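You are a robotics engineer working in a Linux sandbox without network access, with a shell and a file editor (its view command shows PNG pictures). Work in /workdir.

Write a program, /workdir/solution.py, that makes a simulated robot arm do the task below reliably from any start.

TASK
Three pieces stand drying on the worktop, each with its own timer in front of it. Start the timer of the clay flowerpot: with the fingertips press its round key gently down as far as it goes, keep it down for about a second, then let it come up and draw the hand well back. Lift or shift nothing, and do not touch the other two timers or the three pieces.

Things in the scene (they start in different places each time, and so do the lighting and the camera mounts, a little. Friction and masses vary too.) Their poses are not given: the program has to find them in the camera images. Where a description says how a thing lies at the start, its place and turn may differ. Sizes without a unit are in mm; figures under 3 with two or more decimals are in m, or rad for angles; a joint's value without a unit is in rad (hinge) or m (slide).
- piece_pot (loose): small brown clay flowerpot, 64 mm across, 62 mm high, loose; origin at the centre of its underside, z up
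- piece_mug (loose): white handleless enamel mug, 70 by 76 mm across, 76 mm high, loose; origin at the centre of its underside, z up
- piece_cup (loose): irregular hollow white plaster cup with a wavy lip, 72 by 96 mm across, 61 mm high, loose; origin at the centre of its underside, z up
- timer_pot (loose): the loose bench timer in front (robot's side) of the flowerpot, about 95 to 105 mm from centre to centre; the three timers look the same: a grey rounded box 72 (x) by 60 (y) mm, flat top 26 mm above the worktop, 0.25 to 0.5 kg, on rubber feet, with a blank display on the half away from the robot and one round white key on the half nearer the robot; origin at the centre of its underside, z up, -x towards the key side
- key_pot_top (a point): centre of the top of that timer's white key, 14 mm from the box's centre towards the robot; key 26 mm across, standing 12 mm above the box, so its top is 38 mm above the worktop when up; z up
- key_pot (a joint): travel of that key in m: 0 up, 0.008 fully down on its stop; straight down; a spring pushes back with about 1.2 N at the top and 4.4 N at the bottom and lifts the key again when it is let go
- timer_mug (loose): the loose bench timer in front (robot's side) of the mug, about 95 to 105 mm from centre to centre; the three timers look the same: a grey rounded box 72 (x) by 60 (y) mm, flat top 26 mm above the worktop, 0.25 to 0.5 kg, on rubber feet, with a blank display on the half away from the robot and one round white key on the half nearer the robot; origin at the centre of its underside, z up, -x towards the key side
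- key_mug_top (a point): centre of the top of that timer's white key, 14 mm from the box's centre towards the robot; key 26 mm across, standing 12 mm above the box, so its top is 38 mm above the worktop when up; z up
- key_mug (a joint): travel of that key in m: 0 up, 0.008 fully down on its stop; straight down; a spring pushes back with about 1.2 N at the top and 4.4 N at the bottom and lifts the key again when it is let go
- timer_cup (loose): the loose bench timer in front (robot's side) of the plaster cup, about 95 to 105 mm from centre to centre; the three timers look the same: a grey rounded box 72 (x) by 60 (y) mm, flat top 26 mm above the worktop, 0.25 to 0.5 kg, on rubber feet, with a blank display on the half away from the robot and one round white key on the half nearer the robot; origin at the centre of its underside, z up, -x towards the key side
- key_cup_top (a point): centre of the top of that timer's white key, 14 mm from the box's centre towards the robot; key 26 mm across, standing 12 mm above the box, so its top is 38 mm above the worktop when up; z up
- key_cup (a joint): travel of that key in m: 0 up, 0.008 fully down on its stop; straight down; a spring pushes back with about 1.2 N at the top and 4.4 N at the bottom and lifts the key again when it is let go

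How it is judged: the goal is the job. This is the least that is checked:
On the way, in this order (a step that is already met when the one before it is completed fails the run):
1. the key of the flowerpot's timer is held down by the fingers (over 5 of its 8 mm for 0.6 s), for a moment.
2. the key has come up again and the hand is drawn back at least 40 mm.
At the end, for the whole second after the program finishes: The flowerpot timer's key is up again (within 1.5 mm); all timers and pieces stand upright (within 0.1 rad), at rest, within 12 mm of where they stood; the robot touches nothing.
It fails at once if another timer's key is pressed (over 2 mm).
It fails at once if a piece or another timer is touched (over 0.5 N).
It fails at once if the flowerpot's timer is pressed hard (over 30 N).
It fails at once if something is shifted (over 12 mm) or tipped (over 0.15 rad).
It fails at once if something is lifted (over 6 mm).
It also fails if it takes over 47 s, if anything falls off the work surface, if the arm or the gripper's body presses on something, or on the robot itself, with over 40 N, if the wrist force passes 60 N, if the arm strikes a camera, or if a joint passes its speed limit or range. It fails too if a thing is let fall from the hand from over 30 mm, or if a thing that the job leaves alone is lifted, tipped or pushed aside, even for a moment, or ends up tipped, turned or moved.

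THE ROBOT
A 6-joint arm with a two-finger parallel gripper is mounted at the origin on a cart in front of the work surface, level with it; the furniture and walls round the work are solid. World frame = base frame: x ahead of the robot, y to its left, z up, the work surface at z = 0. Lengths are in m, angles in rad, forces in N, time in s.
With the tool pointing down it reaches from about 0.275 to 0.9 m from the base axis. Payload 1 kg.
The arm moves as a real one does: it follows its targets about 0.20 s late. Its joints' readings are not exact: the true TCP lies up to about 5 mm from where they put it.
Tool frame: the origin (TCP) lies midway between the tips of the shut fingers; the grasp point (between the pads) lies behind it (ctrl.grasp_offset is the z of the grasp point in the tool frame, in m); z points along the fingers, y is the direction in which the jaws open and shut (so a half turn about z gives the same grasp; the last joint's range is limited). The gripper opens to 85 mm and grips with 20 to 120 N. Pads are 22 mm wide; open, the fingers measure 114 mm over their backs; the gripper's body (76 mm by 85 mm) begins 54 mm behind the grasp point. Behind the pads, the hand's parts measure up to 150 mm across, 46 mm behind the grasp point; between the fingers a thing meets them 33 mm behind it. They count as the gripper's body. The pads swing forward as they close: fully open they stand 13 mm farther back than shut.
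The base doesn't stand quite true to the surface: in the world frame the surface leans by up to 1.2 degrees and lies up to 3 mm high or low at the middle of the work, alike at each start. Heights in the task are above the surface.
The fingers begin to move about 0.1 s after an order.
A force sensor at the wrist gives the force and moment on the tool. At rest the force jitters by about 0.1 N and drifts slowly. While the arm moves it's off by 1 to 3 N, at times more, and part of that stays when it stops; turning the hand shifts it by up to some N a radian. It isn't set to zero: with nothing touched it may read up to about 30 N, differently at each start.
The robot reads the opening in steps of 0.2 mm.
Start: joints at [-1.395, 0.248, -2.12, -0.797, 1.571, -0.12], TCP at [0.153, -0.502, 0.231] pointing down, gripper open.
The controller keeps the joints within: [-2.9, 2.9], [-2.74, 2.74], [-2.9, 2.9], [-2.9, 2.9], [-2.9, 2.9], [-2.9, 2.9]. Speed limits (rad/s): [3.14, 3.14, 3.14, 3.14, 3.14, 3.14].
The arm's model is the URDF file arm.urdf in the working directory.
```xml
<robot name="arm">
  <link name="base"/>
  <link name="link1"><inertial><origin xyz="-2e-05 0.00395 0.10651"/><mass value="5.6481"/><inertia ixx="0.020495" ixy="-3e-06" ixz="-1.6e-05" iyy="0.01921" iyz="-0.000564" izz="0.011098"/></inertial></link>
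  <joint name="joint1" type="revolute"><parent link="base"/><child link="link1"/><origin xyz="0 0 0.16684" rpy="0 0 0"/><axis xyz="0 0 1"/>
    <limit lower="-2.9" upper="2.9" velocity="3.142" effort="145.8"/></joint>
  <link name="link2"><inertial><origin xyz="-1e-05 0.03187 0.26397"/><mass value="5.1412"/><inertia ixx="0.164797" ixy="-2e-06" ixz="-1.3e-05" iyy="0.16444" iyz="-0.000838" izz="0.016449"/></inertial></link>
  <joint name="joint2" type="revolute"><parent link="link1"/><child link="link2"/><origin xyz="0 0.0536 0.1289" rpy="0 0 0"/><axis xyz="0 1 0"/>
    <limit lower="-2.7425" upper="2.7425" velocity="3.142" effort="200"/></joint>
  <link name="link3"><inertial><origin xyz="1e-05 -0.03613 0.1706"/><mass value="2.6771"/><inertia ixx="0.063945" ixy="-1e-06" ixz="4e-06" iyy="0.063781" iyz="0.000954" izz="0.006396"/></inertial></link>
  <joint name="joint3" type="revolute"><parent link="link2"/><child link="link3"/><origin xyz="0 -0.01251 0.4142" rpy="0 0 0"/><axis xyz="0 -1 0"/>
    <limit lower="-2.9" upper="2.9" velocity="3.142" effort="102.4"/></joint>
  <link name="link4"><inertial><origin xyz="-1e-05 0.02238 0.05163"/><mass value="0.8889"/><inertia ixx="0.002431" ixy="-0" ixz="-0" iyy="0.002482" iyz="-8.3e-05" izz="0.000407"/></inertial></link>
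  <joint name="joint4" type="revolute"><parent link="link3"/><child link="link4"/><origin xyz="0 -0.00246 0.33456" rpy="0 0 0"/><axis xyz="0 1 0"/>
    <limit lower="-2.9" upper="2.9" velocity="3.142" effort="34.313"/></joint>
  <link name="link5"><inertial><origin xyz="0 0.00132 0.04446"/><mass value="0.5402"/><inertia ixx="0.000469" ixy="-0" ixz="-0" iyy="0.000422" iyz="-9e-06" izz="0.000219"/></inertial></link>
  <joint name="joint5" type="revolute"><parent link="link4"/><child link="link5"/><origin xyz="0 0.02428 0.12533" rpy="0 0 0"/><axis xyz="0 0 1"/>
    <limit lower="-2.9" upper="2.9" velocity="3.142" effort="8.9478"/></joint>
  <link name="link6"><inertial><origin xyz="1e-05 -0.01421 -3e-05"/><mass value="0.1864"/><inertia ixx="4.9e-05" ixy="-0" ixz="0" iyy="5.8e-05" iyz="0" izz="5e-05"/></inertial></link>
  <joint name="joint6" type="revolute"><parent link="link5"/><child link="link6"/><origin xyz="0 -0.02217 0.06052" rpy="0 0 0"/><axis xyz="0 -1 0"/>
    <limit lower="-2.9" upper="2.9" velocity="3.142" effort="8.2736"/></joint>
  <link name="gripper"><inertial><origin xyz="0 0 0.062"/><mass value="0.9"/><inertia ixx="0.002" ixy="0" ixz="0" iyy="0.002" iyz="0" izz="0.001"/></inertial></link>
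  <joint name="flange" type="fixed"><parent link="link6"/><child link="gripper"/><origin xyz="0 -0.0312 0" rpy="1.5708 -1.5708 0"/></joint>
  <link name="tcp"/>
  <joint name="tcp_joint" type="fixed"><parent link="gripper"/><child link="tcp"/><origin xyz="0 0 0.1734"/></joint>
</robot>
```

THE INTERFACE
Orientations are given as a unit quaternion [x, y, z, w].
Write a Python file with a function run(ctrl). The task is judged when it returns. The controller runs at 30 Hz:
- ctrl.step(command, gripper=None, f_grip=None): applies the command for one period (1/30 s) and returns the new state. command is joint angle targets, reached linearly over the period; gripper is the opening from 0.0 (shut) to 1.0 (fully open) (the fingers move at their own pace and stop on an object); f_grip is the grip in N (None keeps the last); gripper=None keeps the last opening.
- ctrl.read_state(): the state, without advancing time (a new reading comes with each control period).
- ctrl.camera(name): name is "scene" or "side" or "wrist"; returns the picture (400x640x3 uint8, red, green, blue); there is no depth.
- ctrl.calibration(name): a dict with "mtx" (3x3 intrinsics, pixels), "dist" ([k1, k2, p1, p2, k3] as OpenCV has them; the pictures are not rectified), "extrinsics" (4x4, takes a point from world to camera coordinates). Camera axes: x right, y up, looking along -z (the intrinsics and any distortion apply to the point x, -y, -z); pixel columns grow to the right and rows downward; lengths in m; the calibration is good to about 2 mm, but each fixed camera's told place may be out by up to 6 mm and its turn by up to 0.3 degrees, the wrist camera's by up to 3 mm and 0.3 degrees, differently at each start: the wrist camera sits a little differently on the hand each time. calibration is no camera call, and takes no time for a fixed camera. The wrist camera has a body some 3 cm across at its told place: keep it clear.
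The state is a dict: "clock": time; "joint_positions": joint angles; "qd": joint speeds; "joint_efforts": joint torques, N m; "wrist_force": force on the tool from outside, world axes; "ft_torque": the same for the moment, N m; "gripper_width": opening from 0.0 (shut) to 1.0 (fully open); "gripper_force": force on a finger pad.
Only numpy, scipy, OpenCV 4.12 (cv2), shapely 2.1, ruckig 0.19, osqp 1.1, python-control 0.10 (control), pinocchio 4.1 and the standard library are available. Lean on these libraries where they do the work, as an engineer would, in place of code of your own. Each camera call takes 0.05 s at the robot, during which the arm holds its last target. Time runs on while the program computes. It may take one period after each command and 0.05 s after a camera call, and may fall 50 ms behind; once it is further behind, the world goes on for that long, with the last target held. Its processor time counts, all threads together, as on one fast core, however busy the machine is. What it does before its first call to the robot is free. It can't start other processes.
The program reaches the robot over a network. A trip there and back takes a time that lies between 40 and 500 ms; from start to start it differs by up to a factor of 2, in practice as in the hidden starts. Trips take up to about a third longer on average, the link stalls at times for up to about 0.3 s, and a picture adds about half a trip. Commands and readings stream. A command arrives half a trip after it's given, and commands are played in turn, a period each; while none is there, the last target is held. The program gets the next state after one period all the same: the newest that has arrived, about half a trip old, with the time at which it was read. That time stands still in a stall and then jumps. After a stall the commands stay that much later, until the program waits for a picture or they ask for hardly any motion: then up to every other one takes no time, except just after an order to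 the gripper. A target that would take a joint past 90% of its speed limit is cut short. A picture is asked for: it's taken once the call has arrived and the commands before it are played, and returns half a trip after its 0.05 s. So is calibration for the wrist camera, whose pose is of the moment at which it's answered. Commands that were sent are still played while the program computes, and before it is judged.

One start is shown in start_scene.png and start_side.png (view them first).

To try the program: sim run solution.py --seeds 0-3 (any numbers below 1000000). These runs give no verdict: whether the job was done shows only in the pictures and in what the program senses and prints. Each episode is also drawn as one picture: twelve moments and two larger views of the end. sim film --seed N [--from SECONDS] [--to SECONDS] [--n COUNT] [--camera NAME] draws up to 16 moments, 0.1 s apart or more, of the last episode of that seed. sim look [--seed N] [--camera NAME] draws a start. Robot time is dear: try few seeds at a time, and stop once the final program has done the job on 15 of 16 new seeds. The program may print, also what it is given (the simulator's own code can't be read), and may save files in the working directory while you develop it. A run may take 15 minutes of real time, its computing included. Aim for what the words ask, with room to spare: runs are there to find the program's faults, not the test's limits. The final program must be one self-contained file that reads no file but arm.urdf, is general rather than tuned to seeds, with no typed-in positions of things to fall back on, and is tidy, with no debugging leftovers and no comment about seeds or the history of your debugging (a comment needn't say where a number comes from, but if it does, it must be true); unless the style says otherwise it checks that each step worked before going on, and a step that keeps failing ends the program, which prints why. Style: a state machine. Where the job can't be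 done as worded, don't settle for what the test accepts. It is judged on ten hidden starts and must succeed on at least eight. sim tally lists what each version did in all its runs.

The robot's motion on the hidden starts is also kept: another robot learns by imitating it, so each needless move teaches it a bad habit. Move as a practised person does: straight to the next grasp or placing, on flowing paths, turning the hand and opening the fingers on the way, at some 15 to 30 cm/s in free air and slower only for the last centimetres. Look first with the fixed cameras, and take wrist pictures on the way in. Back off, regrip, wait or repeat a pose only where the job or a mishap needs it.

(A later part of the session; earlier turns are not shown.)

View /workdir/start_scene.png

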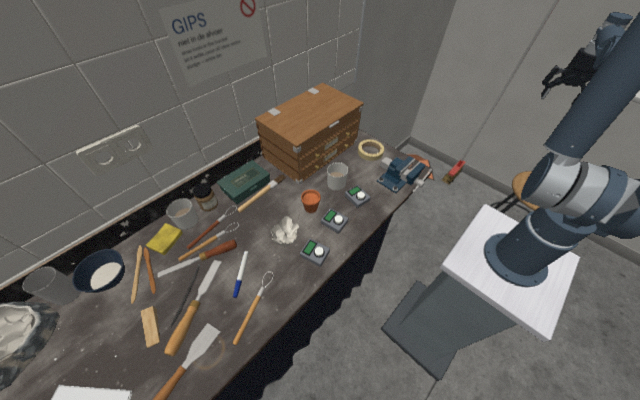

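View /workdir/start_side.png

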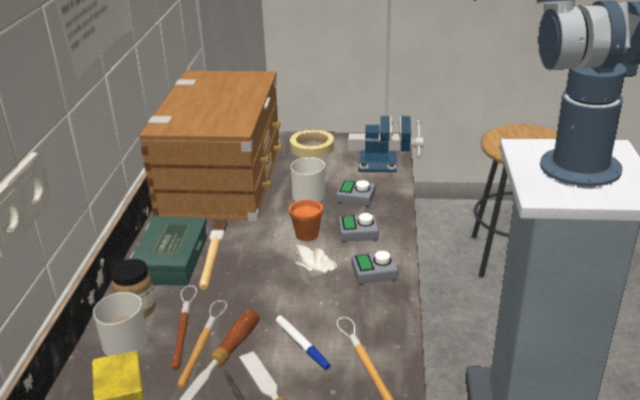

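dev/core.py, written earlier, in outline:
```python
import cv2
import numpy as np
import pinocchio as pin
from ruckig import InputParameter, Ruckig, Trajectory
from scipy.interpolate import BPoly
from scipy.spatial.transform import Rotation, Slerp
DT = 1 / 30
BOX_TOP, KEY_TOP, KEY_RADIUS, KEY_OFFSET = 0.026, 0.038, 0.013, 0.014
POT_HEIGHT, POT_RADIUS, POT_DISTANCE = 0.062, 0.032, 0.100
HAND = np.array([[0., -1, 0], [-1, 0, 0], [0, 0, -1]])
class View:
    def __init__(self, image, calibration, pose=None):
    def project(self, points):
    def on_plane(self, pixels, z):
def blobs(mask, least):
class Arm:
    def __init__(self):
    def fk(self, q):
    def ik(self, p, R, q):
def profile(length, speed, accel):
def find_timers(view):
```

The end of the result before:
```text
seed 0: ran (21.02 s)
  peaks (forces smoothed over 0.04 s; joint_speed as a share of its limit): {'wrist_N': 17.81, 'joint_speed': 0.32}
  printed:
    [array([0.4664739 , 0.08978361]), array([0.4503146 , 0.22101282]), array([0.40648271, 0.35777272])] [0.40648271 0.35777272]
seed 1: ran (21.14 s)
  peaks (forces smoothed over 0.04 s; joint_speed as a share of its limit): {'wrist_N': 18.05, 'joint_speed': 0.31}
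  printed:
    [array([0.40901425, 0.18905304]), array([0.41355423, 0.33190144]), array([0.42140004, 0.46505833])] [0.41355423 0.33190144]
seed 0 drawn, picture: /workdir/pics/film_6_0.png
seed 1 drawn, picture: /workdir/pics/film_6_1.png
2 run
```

```bash
cd /workdir; cat > dev/t2.py <<'E'
import sys;sys.path.insert(0,'dev')
from core import *
import pickle,glob
np.set_printoptions(precision=4,suppress=True,linewidth=200)
arm=Arm();rows=[]
for f in sorted(glob.glob('data/probe*')):
    D=pickle.load(open(f,'rb'));print(f)
    print((np.linalg.inv(arm.fk(D['s0']['joint_positions']))@np.linalg.inv(D['cw']['extrinsics']))[:3].ravel())
    for im,s,c,s2 in D['pics']:
        print(s['clock'],arm.fk(s['joint_positions'])[:3,3],s['gripper_width'])
        if c: print((np.linalg.inv(arm.fk(s2['joint_positions']))@np.linalg.inv(c['extrinsics']))[:3].ravel())
    rows.append(np.hstack([D['pics'][i][0] for i in (0,2,3)]))
    for i,(tag,p,q,s,pm) in enumerate(D['log']):
        if (i%8==0 or i<10) if tag in('go','up','end','down') else i%3==0: print(tag,'%.2f'%s['clock'],(p*1e3).round(1),(pm*1e3).round(2),s['wrist_force'].round(2),s['joint_efforts'][1:4].round(2))
cv2.imwrite('pics/a.png',np.vstack(rows)[...,::-1])
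E
python dev/t2.py
```

View /workdir/pics/a.png

View /workdir/pics/film_6_0.png

```text
data/probe_1799219954522188262.pkl
[-0.0005  0.9502  0.3116  0.0801  1.      0.0007 -0.0006 -0.0208 -0.0008  0.3116 -0.9502 -0.1422]
5.05 [0.4132 0.3316 0.1144] 0.0
5.2833 [0.4136 0.3319 0.1134] 0.0
[-0.0005  0.9502  0.3116  0.0801  1.      0.0007 -0.0006 -0.0208 -0.0008  0.3116 -0.9502 -0.1422]
6.8417 [0.4137 0.332  0.0591] 0.0
[-0.0005  0.9502  0.3116  0.0801  1.      0.0007 -0.0006 -0.0208 -0.0008  0.3116 -0.9502 -0.1422]
16.175 [0.4139 0.3319 0.0273] 0.0
[-0.0005  0.9502  0.3116  0.0801  1.      0.0007 -0.0006 -0.0208 -0.0008  0.3116 -0.9502 -0.1422]
19.65 [0.4134 0.332  0.121 ] 0.0
[-0.0005  0.9502  0.3116  0.0801  1.      0.0007 -0.0006 -0.0208 -0.0008  0.3116 -0.9502 -0.1422]
go 0.60 [ 152.2 -497.2  224.1] [ 152.24 -497.46  224.5 ] [  2.13 -12.75  -5.55] [-21.45  11.82  -3.39]
go 0.63 [ 152.2 -497.1  224.1] [ 152.22 -497.38  224.39] [  2.04 -12.62  -5.93] [-21.46  11.83  -3.39]
go 0.64 [ 152.3 -496.9  224.1] [ 152.21 -497.34  224.34] [  2.08 -12.64  -5.92] [-21.47  11.82  -3.39]
go 0.70 [ 152.5 -496.6  224.1] [ 152.2  -497.27  224.24] [  2.16 -12.5   -6.13] [-21.47  11.81  -3.39]
go 0.73 [ 152.8 -496.1  224.1] [ 152.22 -497.39  224.4 ] [  2.05 -12.57  -5.99] [-21.46  11.82  -3.39]
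go 0.76 [ 153.3 -495.3  224.1] [ 152.23 -497.43  224.46] [  1.99 -12.62  -5.79] [-19.59  11.03  -3.24]
go 0.79 [ 153.9 -494.3  224.1] [ 152.22 -497.37  224.38] [  2.04 -12.56  -5.83] [-16.24   9.73  -3.03]
go 0.83 [ 154.8 -492.8  224.1] [ 152.2  -497.3   224.28] [  1.99 -12.53  -5.96] [-14.49   8.64  -2.79]
go 0.87 [ 155.9 -491.   224.1] [ 152.21 -497.31  224.3 ] [  2.05 -12.55  -5.98] [-14.27   8.12  -2.63]
go 0.90 [ 157.2 -488.8  224.1] [ 152.21 -497.33  224.35] [  2.1  -12.7   -5.69] [-14.85   8.05  -2.52]
go 1.13 [ 172.4 -462.6  224.1] [ 153.66 -491.69  221.18] [  1.43 -12.88  -6.45] [-31.68   7.81  -4.38]
go 1.38 [ 201.3 -409.2  224.1] [ 166.13 -472.37  223.3 ] [  2.36 -12.46  -5.49] [-28.45   7.21  -4.9 ]
go 1.67 [ 233.9 -342.5  223.9] [ 193.92 -423.57  224.28] [  1.12 -11.8   -5.92] [-25.18   7.39  -4.9 ]
go 1.93 [ 263.8 -274.1  223.3] [ 225.31 -361.89  224.64] [  2.98 -12.31  -6.07] [-21.53   7.41  -4.87]
go 2.19 [ 291.  -204.6  222.4] [ 255.11 -296.46  224.53] [  2.91 -11.58  -6.4 ] [-17.75   7.63  -4.85]
go 2.47 [ 315.6 -134.1  220.7] [ 284.01 -225.24  223.78] [  2.11 -13.3   -5.86] [-14.21   7.88  -4.88]
go 2.73 [337.6 -62.8 218.1] [ 308.58 -157.37  222.41] [  2.2  -13.91  -5.13] [-11.7    8.07  -4.92]
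go 2.99 [357.1   9.2 214.2] [331.62 -86.37 221.18] [  0.9  -12.92  -5.8 ] [ 4.25  8.37 -4.96]
go 3.27 [374.2  81.6 208.4] [350.45 -11.89 216.38] [  2.   -12.65  -6.38] [ 1.71 14.87 -4.95]
go 3.53 [388.9 154.3 199.6] [368.16  59.83 211.41] [ -0.29 -13.01  -6.03] [-0.8  14.66 -4.96]
go 3.80 [401.1 226.6 185.8] [383.53 132.03 203.77] [  2.5  -13.2   -5.65] [-4.04 14.37 -4.93]
go 4.06 [409.7 292.3 162.5] [396.13 202.03 192.16] [  2.22 -12.45  -5.53] [-7.28 14.   -4.93]
go 4.33 [413.2 327.1 132.1] [406.28 272.78 171.41] [  1.6  -13.    -4.87] [-12.4   12.67  -4.99]
go 4.60 [413.6 331.9 114.2] [410.64 317.77 142.25] [  2.34 -12.69  -5.25] [-18.12  11.41  -5.07]
down 5.53 [413.6 331.9 112.8] [413.57 331.91 113.12] [  1.7 -12.9  -5.6] [-18.58  11.42  -4.91]
down 5.82 [413.6 331.9 103.5] [413.61 331.95 112.9 ] [  1.56 -12.86  -5.7 ] [-18.04  11.2   -4.93]
down 6.07 [413.6 331.9  79.5] [414.67 332.63 108.53] [  1.84 -13.2   -5.02] [-15.57   6.12  -5.03]
down 6.35 [413.6 331.9  60.8] [414.21 332.33  86.56] [  1.3  -12.94  -6.04] [-18.91   3.87  -5.07]
down 6.58 [413.6 331.9  58. ] [413.63 331.93  67.13] [  1.4  -12.85  -5.74] [-22.76   3.25  -4.98]
rest 7.04 [413.6 331.9  58. ] [413.76 332.03  58.44] [  1.77 -12.79  -5.74] [-20.94   2.75  -4.91]
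rest 7.14 [413.6 331.9  58. ] [413.71 332.    58.3 ] [  1.74 -12.83  -5.69] [-20.89   2.75  -4.9 ]
rest 7.23 [413.6 331.9  58. ] [413.66 331.97  58.19] [  1.72 -12.95  -5.76] [-20.89   2.73  -4.91]
rest 7.35 [413.6 331.9  58. ] [413.61 331.94  58.11] [  1.61 -12.97  -5.71] [-20.88   2.73  -4.91]
rest 7.45 [413.6 331.9  58. ] [413.59 331.93  58.06] [  1.71 -12.93  -5.68] [-20.88   2.73  -4.9 ]
rest 7.54 [413.6 331.9  58. ] [413.58 331.92  58.04] [  1.62 -12.92  -5.71] [-20.87   2.73  -4.9 ]
rest 7.64 [413.6 331.9  58. ] [413.57 331.92  58.02] [  1.63 -12.93  -5.67] [-20.86   2.73  -4.89]
press 7.74 [413.6 331.9  57.2] [413.57 331.91  58.02] [  1.69 -12.89  -5.61] [-20.87   2.72  -4.89]
press 7.84 [413.6 331.9  56.4] [413.57 331.91  58.01] [  1.64 -12.83  -5.67] [-20.79   2.72  -4.88]
press 7.93 [413.6 331.9  55.6] [413.56 331.91  57.9 ] [  1.67 -12.92  -5.57] [-20.28   2.76  -4.94]
press 8.04 [413.6 331.9  54.8] [413.56 331.91  57.35] [  1.56 -12.93  -5.66] [-20.59   2.85  -4.91]
press 8.15 [413.6 331.9  54. ] [413.49 331.86  56.51] [  1.76 -12.98  -5.56] [-20.94   3.    -4.91]
press 8.25 [413.6 331.9  53.2] [413.44 331.84  55.76] [  1.52 -12.83  -5.72] [-20.85   3.2   -4.92]
press 8.35 [413.6 331.9  52.4] [413.42 331.82  55.03] [  1.56 -12.9   -5.67] [-20.87   3.44  -4.92]
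press 8.43 [413.6 331.9  51.6] [413.39 331.8   54.43] [  1.64 -12.92  -5.65] [-20.92   3.66  -4.92]
press 8.55 [413.6 331.9  50.8] [413.34 331.77  53.41] [  1.57 -12.75  -5.62] [-20.97   4.09  -4.91]
press 8.65 [413.6 331.9  50. ] [413.3  331.74  52.6 ] [  1.53 -12.81  -5.71] [-21.     4.52  -4.92]
press 8.75 [413.6 331.9  49.2] [413.25 331.71  51.77] [  1.72 -12.89  -5.65] [-21.04   5.01  -4.92]
press 8.83 [413.6 331.9  48.4] [413.21 331.69  51.09] [  1.66 -12.92  -5.61] [-21.06   5.48  -4.92]
press 8.94 [413.6 331.9  47.6] [413.15 331.65  50.19] [  1.44 -12.87  -5.75] [-21.09   6.16  -4.92]
press 9.03 [413.6 331.9  46.8] [413.1  331.62  49.43] [  1.7  -13.02  -5.81] [-21.12   6.8   -4.92]
press 9.15 [413.6 331.9  46. ] [413.03 331.58  48.46] [  1.72 -12.89  -5.55] [-21.15   7.72  -4.91]
press 9.22 [413.6 331.9  45.2] [412.99 331.55  47.91] [  1.76 -12.88  -5.53] [-21.18   8.29  -4.91]
press 9.35 [413.6 331.9  44.4] [412.9 331.5  46.8] [  1.52 -12.99  -5.66] [-21.22   9.16  -4.91]
press 9.45 [413.6 331.9  43.6] [413.2  331.67  46.16] [  1.6  -12.78  -5.67] [-21.23   8.84  -4.9 ]
press 9.53 [413.6 331.9  42.8] [413.35 331.78  45.57] [  1.55 -12.83  -5.74] [-21.27   8.86  -4.91]
press 9.65 [413.6 331.9  42. ] [413.43 331.83  44.68] [  1.73 -12.96  -5.66] [-21.32   8.85  -4.91]
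press 9.75 [413.6 331.9  41.5] [413.49 331.86  43.91] [  1.67 -12.84  -5.43] [-21.36   8.83  -4.92]
press 9.83 [413.6 331.9  41.2] [413.52 331.88  43.25] [  1.68 -12.91  -5.57] [-21.38   8.81  -4.91]
press 9.95 [413.6 331.9  40.9] [413.53 331.89  42.34] [  1.51 -12.89  -5.81] [-21.71   8.77  -4.9 ]
press 10.03 [413.6 331.9  40.6] [413.53 331.84  41.84] [  1.63 -12.89  -5.79] [-21.72   8.79  -4.92]
press 10.15 [413.6 331.9  40.3] [413.59 331.86  41.42] [  1.69 -12.91  -5.57] [-21.55   8.73  -4.91]
press 10.25 [413.6 331.9  40. ] [413.59 331.87  41.1 ] [  1.74 -12.94  -5.68] [-21.52   8.73  -4.91]
press 10.35 [413.6 331.9  39.7] [413.59 331.87  40.79] [  1.67 -13.    -5.63] [-21.53   8.72  -4.91]
press 10.45 [413.6 331.9  39.4] [413.59 331.87  40.48] [  1.7  -12.85  -5.53] [-21.54   8.71  -4.91]
press 10.54 [413.6 331.9  39.1] [413.59 331.87  40.2 ] [  1.66 -12.93  -5.71] [-21.54   8.7   -4.9 ]
press 10.65 [413.6 331.9  38.8] [413.59 331.87  39.87] [  1.74 -12.88  -5.67] [-21.56   8.69  -4.91]
press 10.75 [413.6 331.9  38.5] [413.59 331.87  39.57] [  1.79 -12.79  -5.73] [-21.57   8.68  -4.91]
press 10.85 [413.6 331.9  38.2] [413.58 331.87  39.27] [  1.66 -12.75  -5.6 ] [-21.57   8.67  -4.91]
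press 10.94 [413.6 331.9  37.9] [413.58 331.87  38.99] [  1.76 -12.79  -5.53] [-21.59   8.65  -4.91]
press 11.05 [413.6 331.9  37.6] [413.58 331.87  38.67] [  1.68 -12.82  -5.62] [-21.6    8.66  -4.92]
press 11.12 [413.6 331.9  37.3] [413.59 331.87  38.44] [  1.82 -12.81  -5.74] [-21.62   8.64  -4.91]
press 11.22 [413.6 331.9  37. ] [413.58 331.87  38.16] [  1.8  -12.79  -5.57] [-21.62   8.63  -4.91]
press 11.35 [413.6 331.9  36.7] [413.58 331.87  37.76] [  1.82 -12.82  -5.76] [-21.65   8.62  -4.91]
press 11.45 [413.6 331.9  36.4] [413.58 331.87  37.47] [  1.81 -12.97  -5.76] [-21.66   8.61  -4.91]
press 11.55 [413.6 331.9  36.1] [413.58 331.87  37.16] [  1.79 -12.95  -5.6 ] [-21.66   8.59  -4.91]
press 11.62 [413.6 331.9  35.8] [413.59 331.87  36.94] [  1.7  -12.98  -5.77] [-21.66   8.58  -4.92]
press 11.74 [413.6 331.9  35.5] [413.59 331.87  36.59] [  1.85 -12.99  -5.67] [-21.68   8.58  -4.91]
press 11.84 [413.6 331.9  35.2] [413.59 331.87  36.29] [  1.68 -13.05  -5.58] [-21.69   8.57  -4.91]
press 11.93 [413.6 331.9  34.9] [413.58 331.87  36.01] [  1.78 -13.03  -5.67] [-21.71   8.55  -4.91]
press 12.03 [413.6 331.9  34.6] [413.63 331.88  35.8 ] [  1.37 -13.32  -4.69] [-21.45   8.58  -4.85]
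press 12.14 [413.6 331.9  34.3] [413.63 331.88  35.52] [  1.23 -13.18  -4.64] [-21.3    8.79  -4.82]
press 12.24 [413.6 331.9  34. ] [413.63 331.87  35.21] [  1.28 -13.2   -4.28] [-21.2    8.78  -4.77]
press 12.34 [413.6 331.9  33.7] [413.64 331.88  34.87] [  1.16 -13.48  -4.31] [-21.25   8.58  -4.82]
press 12.44 [413.6 331.9  33.4] [413.64 331.87  34.56] [  1.13 -13.47  -4.03] [-21.19   8.59  -4.79]
press 12.55 [413.6 331.9  33.1] [413.65 331.87  34.24] [  1.05 -13.38  -3.8 ] [-21.14   8.56  -4.78]
press 12.63 [413.6 331.9  32.8] [413.65 331.87  33.98] [  0.91 -13.4   -3.64] [-21.11   8.54  -4.77]
press 12.75 [413.6 331.9  32.5] [413.66 331.86  33.63] [  0.79 -13.52  -3.57] [-21.07   8.53  -4.76]
press 12.85 [413.6 331.9  32.2] [413.66 331.86  33.33] [  0.97 -13.36  -3.51] [-21.02   8.51  -4.74]
press 12.93 [413.6 331.9  31.9] [413.67 331.85  33.08] [  0.95 -13.38  -3.43] [-20.99   8.5   -4.73]
press 13.05 [413.6 331.9  31.6] [413.67 331.85  32.74] [  0.77 -13.51  -3.24] [-20.94   8.46  -4.71]
press 13.13 [413.6 331.9  31.3] [413.67 331.85  32.48] [  0.92 -13.6   -3.07] [-20.9    8.46  -4.7 ]
press 13.22 [413.6 331.9  31. ] [413.67 331.85  32.24] [  1.08 -13.81  -3.  ] [-20.88   8.45  -4.69]
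press 13.34 [413.6 331.9  30.7] [413.67 331.85  31.86] [  1.01 -13.72  -3.01] [-20.82   8.42  -4.66]
press 13.45 [413.6 331.9  30.4] [413.68 331.85  31.54] [  0.93 -14.02  -2.84] [-20.78   8.41  -4.65]
press 13.54 [413.6 331.9  30.1] [413.68 331.84  31.26] [  0.9  -13.89  -2.71] [-20.75   8.38  -4.64]
press 13.65 [413.6 331.9  29.8] [413.68 331.84  30.94] [  1.1  -13.94  -2.7 ] [-20.7    8.36  -4.62]
press 13.75 [413.6 331.9  29.5] [413.68 331.84  30.64] [  1.01 -14.07  -2.49] [-20.67   8.35  -4.61]
press 13.83 [413.6 331.9  29.2] [413.69 331.83  30.39] [  1.11 -14.16  -2.59] [-20.63   8.33  -4.6 ]
press 13.94 [413.6 331.9  28.9] [413.69 331.83  30.06] [  0.93 -14.1   -2.49] [-20.58   8.32  -4.58]
press 14.05 [413.6 331.9  28.6] [413.69 331.83  29.74] [  1.   -14.22  -2.22] [-20.54   8.3   -4.57]
press 14.14 [413.6 331.9  28.3] [413.7  331.83  29.46] [  0.88 -14.24  -2.1 ] [-20.5    8.29  -4.56]
press 14.25 [413.6 331.9  28. ] [413.7  331.83  29.14] [  0.96 -14.33  -1.83] [-20.47   8.27  -4.55]
press 14.35 [413.6 331.9  27.7] [413.7  331.82  28.84] [  0.91 -14.44  -1.84] [-20.42   8.24  -4.52]
press 14.45 [413.6 331.9  27.4] [413.7  331.82  28.54] [  0.68 -14.37  -1.8 ] [-20.38   8.23  -4.51]
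press 14.55 [413.6 331.9  27.1] [413.71 331.82  28.24] [  0.89 -14.54  -1.7 ] [-20.35   8.21  -4.49]
press 14.63 [413.6 331.9  26.8] [413.7  331.82  28.  ] [  1.13 -14.81  -1.63] [-20.28   8.18  -4.47]
press 14.75 [413.6 331.9  26.5] [413.71 331.82  27.66] [  0.99 -15.14  -0.89] [-20.25   8.16  -4.44]
press 14.84 [413.6 331.9  26.2] [413.75 331.85  27.59] [ -0.19 -15.81   1.49] [-19.39   8.35  -4.31]
hold 14.94 [413.6 331.9  26. ] [413.78 331.86  27.53] [ -1.46 -16.56   3.4 ] [-18.6    8.51  -4.23]
hold 15.05 [413.6 331.9  26. ] [413.82 331.89  27.46] [ -2.72 -17.31   5.78] [-17.82   8.69  -4.14]
hold 15.14 [413.6 331.9  26. ] [413.85 331.91  27.4 ] [ -3.71 -18.16   7.81] [-17.23   8.82  -4.06]
hold 15.24 [413.6 331.9  26. ] [413.87 331.92  27.36] [ -4.51 -18.62   9.2 ] [-16.78   8.9   -4.01]
hold 15.34 [413.6 331.9  26. ] [413.88 331.93  27.35] [ -4.77 -18.84   9.6 ] [-16.57   8.93  -4.01]
hold 15.44 [413.6 331.9  26. ] [413.88 331.93  27.34] [ -4.9  -18.95   9.94] [-16.51   8.93  -4.  ]
hold 15.53 [413.6 331.9  26. ] [413.88 331.93  27.34] [ -4.96 -18.94   9.84] [-16.49   8.93  -4.01]
hold 15.64 [413.6 331.9  26. ] [413.88 331.93  27.34] [ -5.01 -18.95   9.9 ] [-16.48   8.94  -3.99]
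hold 15.74 [413.6 331.9  26. ] [413.88 331.93  27.34] [ -5.   -18.92   9.89] [-16.48   8.95  -4.  ]
hold 15.84 [413.6 331.9  26. ] [413.88 331.93  27.34] [ -5.   -19.02   9.9 ] [-16.48   8.94  -4.01]
rel 16.36 [413.6 331.9  26. ] [413.88 331.93  27.34] [ -5.   -18.97   9.83] [-16.48   8.94  -4.  ]
rel 16.47 [413.6 331.9  26.2] [413.88 331.93  27.34] [ -4.99 -18.95   9.92] [-16.47   8.94  -4.01]
rel 16.55 [413.6 331.9  26.9] [413.88 331.93  27.34] [ -5.13 -18.89   9.87] [-16.5    8.95  -4.01]
rel 16.67 [413.6 331.9  28.3] [413.88 331.93  27.34] [ -5.02 -18.98   9.83] [-17.31   8.89  -3.93]
rel 16.77 [413.6 331.9  30.2] [413.88 331.93  27.34] [ -5.07 -19.01   9.89] [-21.21   8.69  -3.53]
rel 16.85 [413.6 331.9  32.2] [413.88 331.93  27.34] [ -5.08 -18.96   9.89] [-28.49   8.28  -2.71]
rel 16.97 [413.6 331.9  34.2] [413.83 331.9   27.52] [ -2.86 -17.7    4.04] [-34.2    7.39  -1.19]
rel 17.06 [413.6 331.9  36.2] [413.73 331.85  28.07] [  0.34 -15.47  -1.97] [-36.92   6.58  -1.6 ]
rel 17.17 [413.6 331.9  38.2] [413.72 331.9   30.1 ] [  0.53 -15.29  -2.67] [-36.64   5.17  -1.68]
rel 17.27 [413.6 331.9  39.8] [413.97 332.5   32.83] [  0.71 -14.84  -3.88] [-36.16   3.56  -1.67]
rel 17.37 [413.6 331.9  40.7] [414.21 332.93  35.44] [  1.07 -14.01  -5.19] [-36.35   1.89  -1.74]
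rel 17.44 [413.6 331.9  41. ] [414.18 333.11  37.14] [  1.68 -12.87  -5.77] [-36.38   1.73  -1.68]
up 17.80 [413.6 331.9  46.1] [413.46 332.37  40.83] [  1.62 -12.77  -5.96] [-36.29   2.14  -1.74]
up 18.07 [413.6 331.9  73.5] [413.14 331.91  43.64] [  1.93 -12.6   -6.04] [-40.19   2.35  -1.66]
up 18.32 [413.6 331.9 107.1] [413.44 332.03  64.08] [  2.09 -12.53  -6.08] [-38.54   3.11  -1.51]
up 18.60 [413.6 331.9 120.7] [411.96 331.15  97.5 ] [  1.3  -12.9   -5.63] [-32.19  11.13  -1.56]
end 18.87 [413.6 331.9 121. ] [412.63 331.59 117.5 ] [  1.69 -12.95  -5.16] [-30.22  11.19  -1.71]
end 19.13 [413.6 331.9 121. ] [412.97 331.72 120.24] [  1.71 -13.09  -5.94] [-32.74  11.67  -1.75]
end 19.39 [413.6 331.9 121. ] [413.29 331.91 120.77] [  1.8  -13.08  -5.98] [-32.86  11.71  -1.74]
data/probe_1799219955036666476.pkl
[-0.0005  0.9502  0.3116  0.0801  1.      0.0007 -0.0006 -0.0208 -0.0008  0.3116 -0.9502 -0.1422]
5.0333 [0.4061 0.3574 0.1145] 0.0
5.25 [0.4065 0.3577 0.1135] 0.0
[-0.0005  0.9502  0.3116  0.0801  1.      0.0007 -0.0006 -0.0208 -0.0008  0.3116 -0.9502 -0.1422]
6.775 [0.4067 0.3579 0.0588] 0.0
[-0.0005  0.9502  0.3116  0.0801  1.      0.0007 -0.0006 -0.0208 -0.0008  0.3116 -0.9502 -0.1422]
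16.1667 [0.4068 0.3578 0.0269] 0.0
[-0.0005  0.9502  0.3116  0.0801  1.      0.0007 -0.0006 -0.0208 -0.0008  0.3116 -0.9502 -0.1422]
19.575 [0.4063 0.3579 0.1206] 0.0
[-0.0005  0.9502  0.3116  0.0801  1.      0.0007 -0.0006 -0.0208 -0.0008  0.3116 -0.9502 -0.1422]
go 0.53 [ 152.2 -497.1  224. ] [ 152.18 -497.22  224.18] [  6.71  13.63 -23.12] [-21.46  11.82  -3.39]
go 0.57 [ 152.2 -497.   224. ] [ 152.22 -497.37  224.38] [  6.8   13.5  -22.92] [-21.45  11.81  -3.39]
go 0.59 [ 152.3 -496.9  224. ] [ 152.24 -497.46  224.49] [  6.64  13.46 -22.61] [-21.46  11.83  -3.39]
go 0.62 [ 152.5 -496.5  224. ] [ 152.23 -497.44  224.47] [  6.78  13.37 -22.55] [-21.45  11.83  -3.39]
go 0.67 [ 152.8 -496.   224. ] [ 152.19 -497.25  224.22] [  6.75  13.64 -22.81] [-20.57  11.46  -3.32]
go 0.68 [ 153.2 -495.2  224. ] [ 152.19 -497.24  224.21] [  6.75  13.53 -22.88] [-18.47  10.58  -3.16]
go 0.72 [ 153.9 -494.2  224. ] [ 152.21 -497.34  224.33] [  6.7   13.36 -22.75] [-15.7    9.44  -2.98]
go 0.72 [ 154.7 -492.7  224. ] [ 152.21 -497.34  224.33] [  6.7   13.36 -22.75] [-15.7    9.44  -2.98]
go 0.78 [ 155.8 -490.9  224. ] [ 152.23 -497.4   224.42] [  6.67  13.51 -22.58] [-14.21   7.86  -2.59]
go 0.82 [ 157.1 -488.7  224. ] [ 152.19 -497.23  224.23] [  6.64  13.33 -22.6 ] [-14.91   8.08  -2.49]
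go 1.06 [ 172.  -462.3  224. ] [ 153.66 -491.56  221.12] [  6.41  13.47 -23.03] [-31.61   7.77  -4.35]
go 1.32 [ 200.5 -408.7  224. ] [ 167.83 -468.81  223.35] [  6.02  13.17 -22.88] [-28.97   6.91  -4.9 ]
go 1.58 [ 232.5 -341.7  223.8] [ 193.21 -423.06  224.15] [  6.59  13.7  -22.37] [-26.1    6.96  -4.89]
go 1.86 [ 261.8 -273.1  223.3] [ 225.89 -357.23  224.54] [  7.86  12.92 -22.89] [-20.27   7.81  -4.88]
go 2.13 [ 288.4 -203.3  222.4] [ 255.98 -288.86  224.4 ] [  6.59  13.46 -22.16] [-17.36   7.62  -4.85]
go 2.40 [ 312.2 -132.5  220.9] [ 283.18 -219.65  223.78] [  7.18  13.16 -23.31] [-13.79   7.89  -4.69]
go 2.67 [333.5 -61.  218.6] [ 307.61 -149.25  222.38] [  7.25  13.35 -22.88] [-11.17   8.1   -4.92]
go 2.93 [352.2  11.2 215. ] [329.74 -77.96 221.38] [  7.39  13.89 -22.25] [ 4.91  8.35 -4.93]
go 3.19 [368.5  83.8 209.8] [346.33  -7.71 216.9 ] [  7.31  12.59 -22.2 ] [ 2.17 14.94 -4.95]
go 3.46 [382.3 156.8 202.1] [363.14  64.24 212.41] [  7.63  13.28 -22.51] [-0.39 14.74 -4.96]
go 3.73 [393.6 229.6 190.2] [377.98 138.97 205.31] [  7.47  13.04 -22.47] [-3.81 14.47 -4.92]
go 4.00 [401.9 299.7 170.4] [389.89 211.59 194.55] [  6.87  13.65 -22.78] [-7.25 14.18 -4.91]
go 4.26 [405.8 346.3 141.3] [398.76 280.34 177.47] [  7.82  12.73 -21.8 ] [-11.51  13.27  -4.95]
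go 4.52 [406.5 357.6 117. ] [403.3  333.19 151.33] [  7.79  13.86 -23.05] [-16.97  11.82  -5.06]
go 4.79 [406.5 357.8 113. ] [404.45 354.65 123.22] [  7.36  13.37 -23.17] [-21.79  12.    -5.01]
down 5.62 [406.5 357.8 109.2] [406.5  357.78 113.06] [  7.49  13.29 -22.54] [-18.98  11.67  -4.91]
down 5.88 [406.5 357.8  89.1] [407.15 358.26 110.61] [  7.61  12.96 -22.02] [-16.44   8.62  -5.01]
down 6.16 [406.5 357.8  65.8] [407.49 358.5   93.61] [  7.18  13.3  -22.3 ] [-18.31   4.36  -5.12]
down 6.42 [406.5 357.8  58.1] [406.61 357.85  69.94] [  7.09  13.2  -23.23] [-22.7    3.68  -5.  ]
rest 6.96 [406.5 357.8  58. ] [406.66 357.9   58.39] [  7.47  13.37 -22.61] [-21.44   3.09  -4.9 ]
rest 7.06 [406.5 357.8  58. ] [406.61 357.86  58.26] [  7.51  13.35 -22.61] [-21.41   3.08  -4.9 ]
rest 7.16 [406.5 357.8  58. ] [406.56 357.83  58.16] [  7.55  13.48 -22.5 ] [-21.39   3.07  -4.91]
rest 7.25 [406.5 357.8  58. ] [406.54 357.81  58.1 ] [  7.48  13.38 -22.69] [-21.38   3.08  -4.9 ]
rest 7.34 [406.5 357.8  58. ] [406.52 357.8   58.06] [  7.61  13.32 -22.65] [-21.38   3.07  -4.9 ]
rest 7.46 [406.5 357.8  58. ] [406.5  357.79  58.03] [  7.5   13.39 -22.57] [-21.38   3.06  -4.9 ]
rest 7.56 [406.5 357.8  58. ] [406.5  357.78  58.02] [  7.62  13.32 -22.62] [-21.37   3.06  -4.89]
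press 7.66 [406.5 357.8  57.2] [406.49 357.78  58.01] [  7.57  13.41 -22.63] [-21.37   3.07  -4.89]
press 7.75 [406.5 357.8  56.4] [406.49 357.78  58.01] [  7.51  13.34 -22.65] [-21.24   3.07  -4.89]
press 7.85 [406.5 357.8  55.6] [406.49 357.79  57.85] [  7.61  13.33 -22.52] [-20.86   3.11  -4.9 ]
press 7.96 [406.5 357.8  54.8] [406.47 357.77  57.23] [  7.53  13.33 -22.57] [-21.14   3.22  -4.91]
press 8.06 [406.5 357.8  54. ] [406.42 357.73  56.44] [  7.65  13.38 -22.68] [-21.33   3.36  -4.91]
press 8.15 [406.5 357.8  53.2] [406.38 357.7   55.72] [  7.47  13.28 -22.57] [-21.4    3.54  -4.92]
press 8.24 [406.5 357.8  52.4] [406.36 357.69  55.03] [  7.59  13.3  -22.42] [-21.39   3.75  -4.91]
press 8.35 [406.5 357.8  51.6] [406.31 357.66  54.16] [  7.4   13.03 -22.3 ] [-21.44   4.07  -4.91]
press 8.46 [406.5 357.8  50.8] [406.27 357.63  53.28] [  7.48  13.31 -22.45] [-21.48   4.46  -4.92]
press 8.56 [406.5 357.8  50. ] [406.23 357.6   52.46] [  7.62  13.21 -22.5 ] [-21.51   4.89  -4.92]
press 8.66 [406.5 357.8  49.2] [406.19 357.57  51.64] [  7.58  13.   -22.76] [-21.54   5.38  -4.92]
press 8.76 [406.5 357.8  48.4] [406.14 357.54  50.81] [  7.87  13.4  -22.56] [-21.57   5.94  -4.91]
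press 8.84 [406.5 357.8  47.6] [406.1  357.5   50.12] [  7.52  13.31 -22.66] [-21.59   6.46  -4.92]
press 8.96 [406.5 357.8  46.8] [406.03 357.46  49.15] [  7.56  13.1  -22.56] [-21.63   7.29  -4.91]
press 9.05 [406.5 357.8  46. ] [405.98 357.43  48.39] [  7.39  13.03 -22.55] [-21.66   8.01  -4.91]
press 9.15 [406.5 357.8  45.2] [405.92 357.39  47.56] [  7.64  13.2  -22.52] [-21.68   8.87  -4.92]
press 9.25 [406.5 357.8  44.4] [405.86 357.34  46.72] [  7.52  13.22 -22.46] [-21.71   9.74  -4.92]
press 9.36 [406.5 357.8  43.6] [406.14 357.53  46.01] [  7.66  13.4  -22.51] [-21.75   9.22  -4.91]
press 9.45 [406.5 357.8  42.8] [406.29 357.64  45.38] [  7.59  13.29 -22.49] [-21.77   9.22  -4.92]
press 9.54 [406.5 357.8  42. ] [406.36 357.68  44.67] [  7.68  13.25 -22.81] [-21.82   9.23  -4.92]
press 9.66 [406.5 357.8  41.5] [406.42 357.72  43.78] [  7.68  13.01 -22.51] [-21.98   9.19  -4.91]
press 9.73 [406.5 357.8  41.2] [406.44 357.74  43.25] [  7.56  13.15 -22.62] [-21.84   9.19  -4.92]
press 9.85 [406.5 357.8  40.9] [406.47 357.76  42.39] [  7.61  13.19 -22.41] [-22.13   9.14  -4.91]
press 9.95 [406.5 357.8  40.6] [406.45 357.75  41.8 ] [  7.53  13.23 -22.51] [-22.19   9.17  -4.92]
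press 10.06 [406.5 357.8  40.3] [406.49 357.77  41.41] [  7.65  13.36 -22.47] [-22.03   9.12  -4.91]
press 10.16 [406.5 357.8  40. ] [406.5  357.78  41.1 ] [  7.58  13.37 -22.55] [-22.01   9.12  -4.91]
press 10.25 [406.5 357.8  39.7] [406.5  357.78  40.82] [  7.38  13.23 -22.41] [-22.01   9.11  -4.92]
press 10.36 [406.5 357.8  39.4] [406.5  357.78  40.48] [  7.62  13.08 -22.52] [-22.03   9.1   -4.9 ]
press 10.46 [406.5 357.8  39.1] [406.52 357.74  40.17] [  7.62  13.21 -22.53] [-22.04   9.08  -4.9 ]
press 10.55 [406.5 357.8  38.8] [406.51 357.74  39.9 ] [  7.66  13.27 -22.48] [-22.04   9.07  -4.91]
press 10.64 [406.5 357.8  38.5] [406.52 357.74  39.62] [  7.59  13.05 -22.55] [-22.05   9.06  -4.91]
press 10.76 [406.5 357.8  38.2] [406.52 357.74  39.27] [  7.5   13.12 -22.41] [-22.06   9.06  -4.91]
press 10.86 [406.5 357.8  37.9] [406.51 357.74  38.96] [  7.55  13.2  -22.47] [-22.07   9.05  -4.91]
press 10.95 [406.5 357.8  37.6] [406.51 357.74  38.69] [  7.65  13.24 -22.53] [-22.08   9.03  -4.91]
press 11.05 [406.5 357.8  37.3] [406.51 357.74  38.39] [  7.73  13.32 -22.55] [-22.1    9.02  -4.91]
press 11.16 [406.5 357.8  37. ] [406.52 357.74  38.07] [  7.4   13.32 -22.61] [-22.11   9.01  -4.91]
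press 11.24 [406.5 357.8  36.7] [406.51 357.74  37.81] [  7.56  13.31 -22.68] [-22.12   9.    -4.92]
press 11.35 [406.5 357.8  36.4] [406.51 357.74  37.49] [  7.45  13.23 -22.62] [-22.13   8.98  -4.91]
press 11.45 [406.5 357.8  36.1] [406.52 357.74  37.19] [  7.46  13.23 -22.71] [-22.14   8.97  -4.91]
press 11.56 [406.5 357.8  35.8] [406.52 357.74  36.87] [  7.45  13.21 -22.52] [-22.15   8.97  -4.91]
press 11.64 [406.5 357.8  35.5] [406.52 357.74  36.61] [  7.44  13.17 -22.37] [-22.17   8.95  -4.91]
press 11.76 [406.5 357.8  35.2] [406.51 357.74  36.26] [  7.57  13.22 -22.52] [-22.17   8.95  -4.91]
press 11.86 [406.5 357.8  34.9] [406.51 357.74  35.96] [  7.54  13.27 -22.48] [-22.19   8.95  -4.92]
press 11.96 [406.5 357.8  34.6] [406.51 357.74  35.66] [  7.77  13.23 -22.63] [-22.2    8.94  -4.91]
press 12.06 [406.5 357.8  34.3] [406.54 357.75  35.39] [  7.52  13.23 -22.18] [-22.19   8.92  -4.88]
press 12.16 [406.5 357.8  34. ] [406.56 357.75  35.19] [  7.15  12.99 -21.61] [-21.71   9.1   -4.84]
press 12.26 [406.5 357.8  33.7] [406.55 357.75  34.89] [  7.21  13.09 -21.37] [-21.69   9.27  -4.79]
press 12.36 [406.5 357.8  33.4] [406.57 357.75  34.56] [  7.08  12.92 -21.37] [-21.71   8.92  -4.83]
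press 12.46 [406.5 357.8  33.1] [406.57 357.74  34.24] [  6.81  12.9  -21.06] [-21.7    8.97  -4.81]
press 12.56 [406.5 357.8  32.8] [406.58 357.74  33.93] [  6.94  12.88 -20.97] [-21.66   8.96  -4.8 ]
press 12.65 [406.5 357.8  32.5] [406.58 357.74  33.66] [  6.97  12.79 -20.78] [-21.62   8.94  -4.79]
press 12.76 [406.5 357.8  32.2] [406.58 357.73  33.33] [  6.85  12.7  -20.61] [-21.56   8.93  -4.77]
press 12.85 [406.5 357.8  31.9] [406.59 357.73  33.06] [  6.82  12.7  -20.57] [-21.53   8.91  -4.76]
press 12.96 [406.5 357.8  31.6] [406.59 357.72  32.73] [  6.95  12.59 -20.33] [-21.49   8.9   -4.75]
press 13.06 [406.5 357.8  31.3] [406.6  357.72  32.43] [  6.87  12.56 -20.34] [-21.45   8.88  -4.73]
press 13.16 [406.5 357.8  31. ] [406.6  357.72  32.13] [  6.87  12.5  -20.14] [-21.41   8.86  -4.72]
press 13.24 [406.5 357.8  30.7] [406.6  357.71  31.88] [  6.79  12.52 -20.15] [-21.37   8.85  -4.7 ]
press 13.35 [406.5 357.8  30.4] [406.6  357.71  31.56] [  6.83  12.3  -19.9 ] [-21.34   8.83  -4.7 ]
press 13.45 [406.5 357.8  30.1] [406.6  357.71  31.26] [  6.64  12.4  -19.7 ] [-21.3    8.82  -4.69]
press 13.54 [406.5 357.8  29.8] [406.61 357.71  30.98] [  6.61  12.29 -19.75] [-21.26   8.8   -4.68]
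press 13.63 [406.5 357.8  29.5] [406.61 357.71  30.71] [  6.68  12.16 -19.68] [-21.22   8.79  -4.66]
press 13.76 [406.5 357.8  29.2] [406.61 357.71  30.33] [  6.77  12.01 -19.52] [-21.18   8.77  -4.65]
press 13.86 [406.5 357.8  28.9] [406.61 357.7   30.03] [  6.64  11.93 -19.4 ] [-21.14   8.77  -4.64]
press 13.95 [406.5 357.8  28.6] [406.62 357.7   29.76] [  6.55  11.95 -19.2 ] [-21.09   8.75  -4.62]
press 14.06 [406.5 357.8  28.3] [406.62 357.7   29.43] [  6.7   12.01 -19.07] [-21.06   8.74  -4.62]
press 14.14 [406.5 357.8  28. ] [406.62 357.7   29.18] [  6.75  11.89 -19.14] [-21.02   8.72  -4.6 ]
press 14.24 [406.5 357.8  27.7] [406.62 357.7   28.88] [  6.72  11.76 -18.88] [-20.99   8.71  -4.59]
press 14.35 [406.5 357.8  27.4] [406.63 357.69  28.56] [  6.71  11.62 -18.73] [-20.93   8.69  -4.57]
press 14.44 [406.5 357.8  27.1] [406.63 357.69  28.28] [  6.73  11.61 -18.77] [-20.9    8.68  -4.56]
press 14.55 [406.5 357.8  26.8] [406.63 357.69  27.96] [  6.77  11.42 -18.53] [-20.87   8.66  -4.54]
press 14.66 [406.5 357.8  26.5] [406.63 357.69  27.64] [  6.75  11.19 -18.48] [-20.81   8.64  -4.52]
press 14.76 [406.5 357.8  26.2] [406.63 357.69  27.34] [  6.93  11.06 -18.33] [-20.76   8.62  -4.51]
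press 14.84 [406.5 357.8  25.9] [406.65 357.7   27.19] [  6.26  10.47 -16.97] [-20.31   8.72  -4.42]
press 14.96 [406.5 357.8  25.6] [406.69 357.72  27.1 ] [  4.88   9.53 -14.19] [-19.35   8.9   -4.34]
hold 15.03 [406.5 357.8  25.6] [406.71 357.73  27.05] [  4.07   8.8  -12.65] [-18.82   9.02  -4.28]
hold 15.16 [406.5 357.8  25.6] [406.75 357.76  26.97] [  2.53   7.85 -10.02] [-17.91   9.21  -4.18]
hold 15.26 [406.5 357.8  25.6] [406.77 357.77  26.92] [ 1.59  7.09 -8.25] [-17.44   9.32  -4.11]
hold 15.35 [406.5 357.8  25.6] [406.78 357.78  26.9 ] [ 1.27  6.75 -7.58] [-17.18   9.35  -4.11]
hold 15.46 [406.5 357.8  25.6] [406.78 357.78  26.9 ] [ 1.2   6.76 -7.33] [-17.08   9.37  -4.1 ]
hold 15.56 [406.5 357.8  25.6] [406.78 357.78  26.89] [ 1.03  6.59 -7.3 ] [-17.05   9.37  -4.11]
hold 15.66 [406.5 357.8  25.6] [406.78 357.78  26.89] [ 1.11  6.67 -7.44] [-17.04   9.38  -4.11]
hold 15.75 [406.5 357.8  25.6] [406.79 357.78  26.89] [ 1.08  6.6  -7.37] [-17.04   9.37  -4.12]
hold 15.86 [406.5 357.8  25.6] [406.78 357.78  26.89] [ 1.05  6.64 -7.32] [-17.04   9.38  -4.11]
hold 15.94 [406.5 357.8  25.6] [406.78 357.78  26.89] [ 1.06  6.71 -7.32] [-17.04   9.37  -4.11]
rel 16.38 [406.5 357.8  25.7] [406.78 357.78  26.89] [ 1.    6.59 -7.38] [-17.04   9.37  -4.11]
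rel 16.48 [406.5 357.8  26.2] [406.79 357.78  26.89] [ 1.03  6.73 -7.33] [-17.05   9.38  -4.12]
rel 16.57 [406.5 357.8  27.4] [406.78 357.78  26.89] [ 1.05  6.67 -7.32] [-17.32   9.36  -4.08]
rel 16.68 [406.5 357.8  29.2] [406.79 357.78  26.89] [ 1.09  6.65 -7.27] [-18.68   9.29  -3.96]
rel 16.77 [406.5 357.8  31.2] [406.78 357.78  26.89] [ 1.04  6.59 -7.31] [-23.36   9.03  -3.45]
rel 16.88 [406.5 357.8  33.2] [406.78 357.78  26.89] [ 1.12  6.73 -7.38] [-33.07   8.38  -2.13]
rel 16.98 [406.5 357.8  35.2] [406.7  357.74  27.2 ] [  5.37   9.66 -17.  ] [-36.29   7.49  -1.56]
rel 17.07 [406.5 357.8  37.2] [406.65 357.74  28.31] [  6.33  10.31 -18.59] [-37.44   6.57  -1.54]
rel 17.17 [406.5 357.8  38.9] [406.65 357.79  30.26] [  6.15  10.47 -19.35] [-36.94   5.28  -1.79]
rel 17.28 [406.5 357.8  40.1] [406.96 358.56  33.54] [  6.64  11.8  -20.85] [-36.62   3.3   -1.73]
rel 17.38 [406.5 357.8  40.6] [407.14 359.09  35.89] [  7.46  13.39 -22.95] [-36.95   2.23  -1.73]
rel 17.48 [406.5 357.8  40.6] [406.87 358.84  38.  ] [  7.75  13.28 -23.06] [-36.71   2.43  -1.74]
up 17.50 [406.5 357.8  40.6] [406.8  358.78  38.26] [  7.59  13.15 -22.81] [-36.71   2.43  -1.75]
up 17.78 [406.5 357.8  47.8] [406.35 358.22  40.49] [  7.47  13.29 -22.83] [-37.25   2.49  -1.73]
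up 18.05 [406.5 357.8  77.6] [406.04 357.73  45.83] [  7.44  13.24 -22.95] [-41.22   2.85  -1.63]
up 18.30 [406.5 357.8 109.9] [406.47 357.99  69.76] [  8.15  13.19 -22.63] [-38.03   3.93  -1.5 ]
up 18.57 [406.5 357.8 120.5] [404.72 356.83 102.33] [  6.91  13.32 -22.23] [-28.85  11.73  -1.85]
end 18.83 [406.5 357.8 120.6] [405.8  357.47 116.91] [  7.56  13.83 -22.42] [-31.59  11.46  -1.7 ]
end 19.11 [406.5 357.8 120.6] [406.03 357.65 119.95] [  7.62  13.1  -22.67] [-33.42  11.93  -1.76]
```

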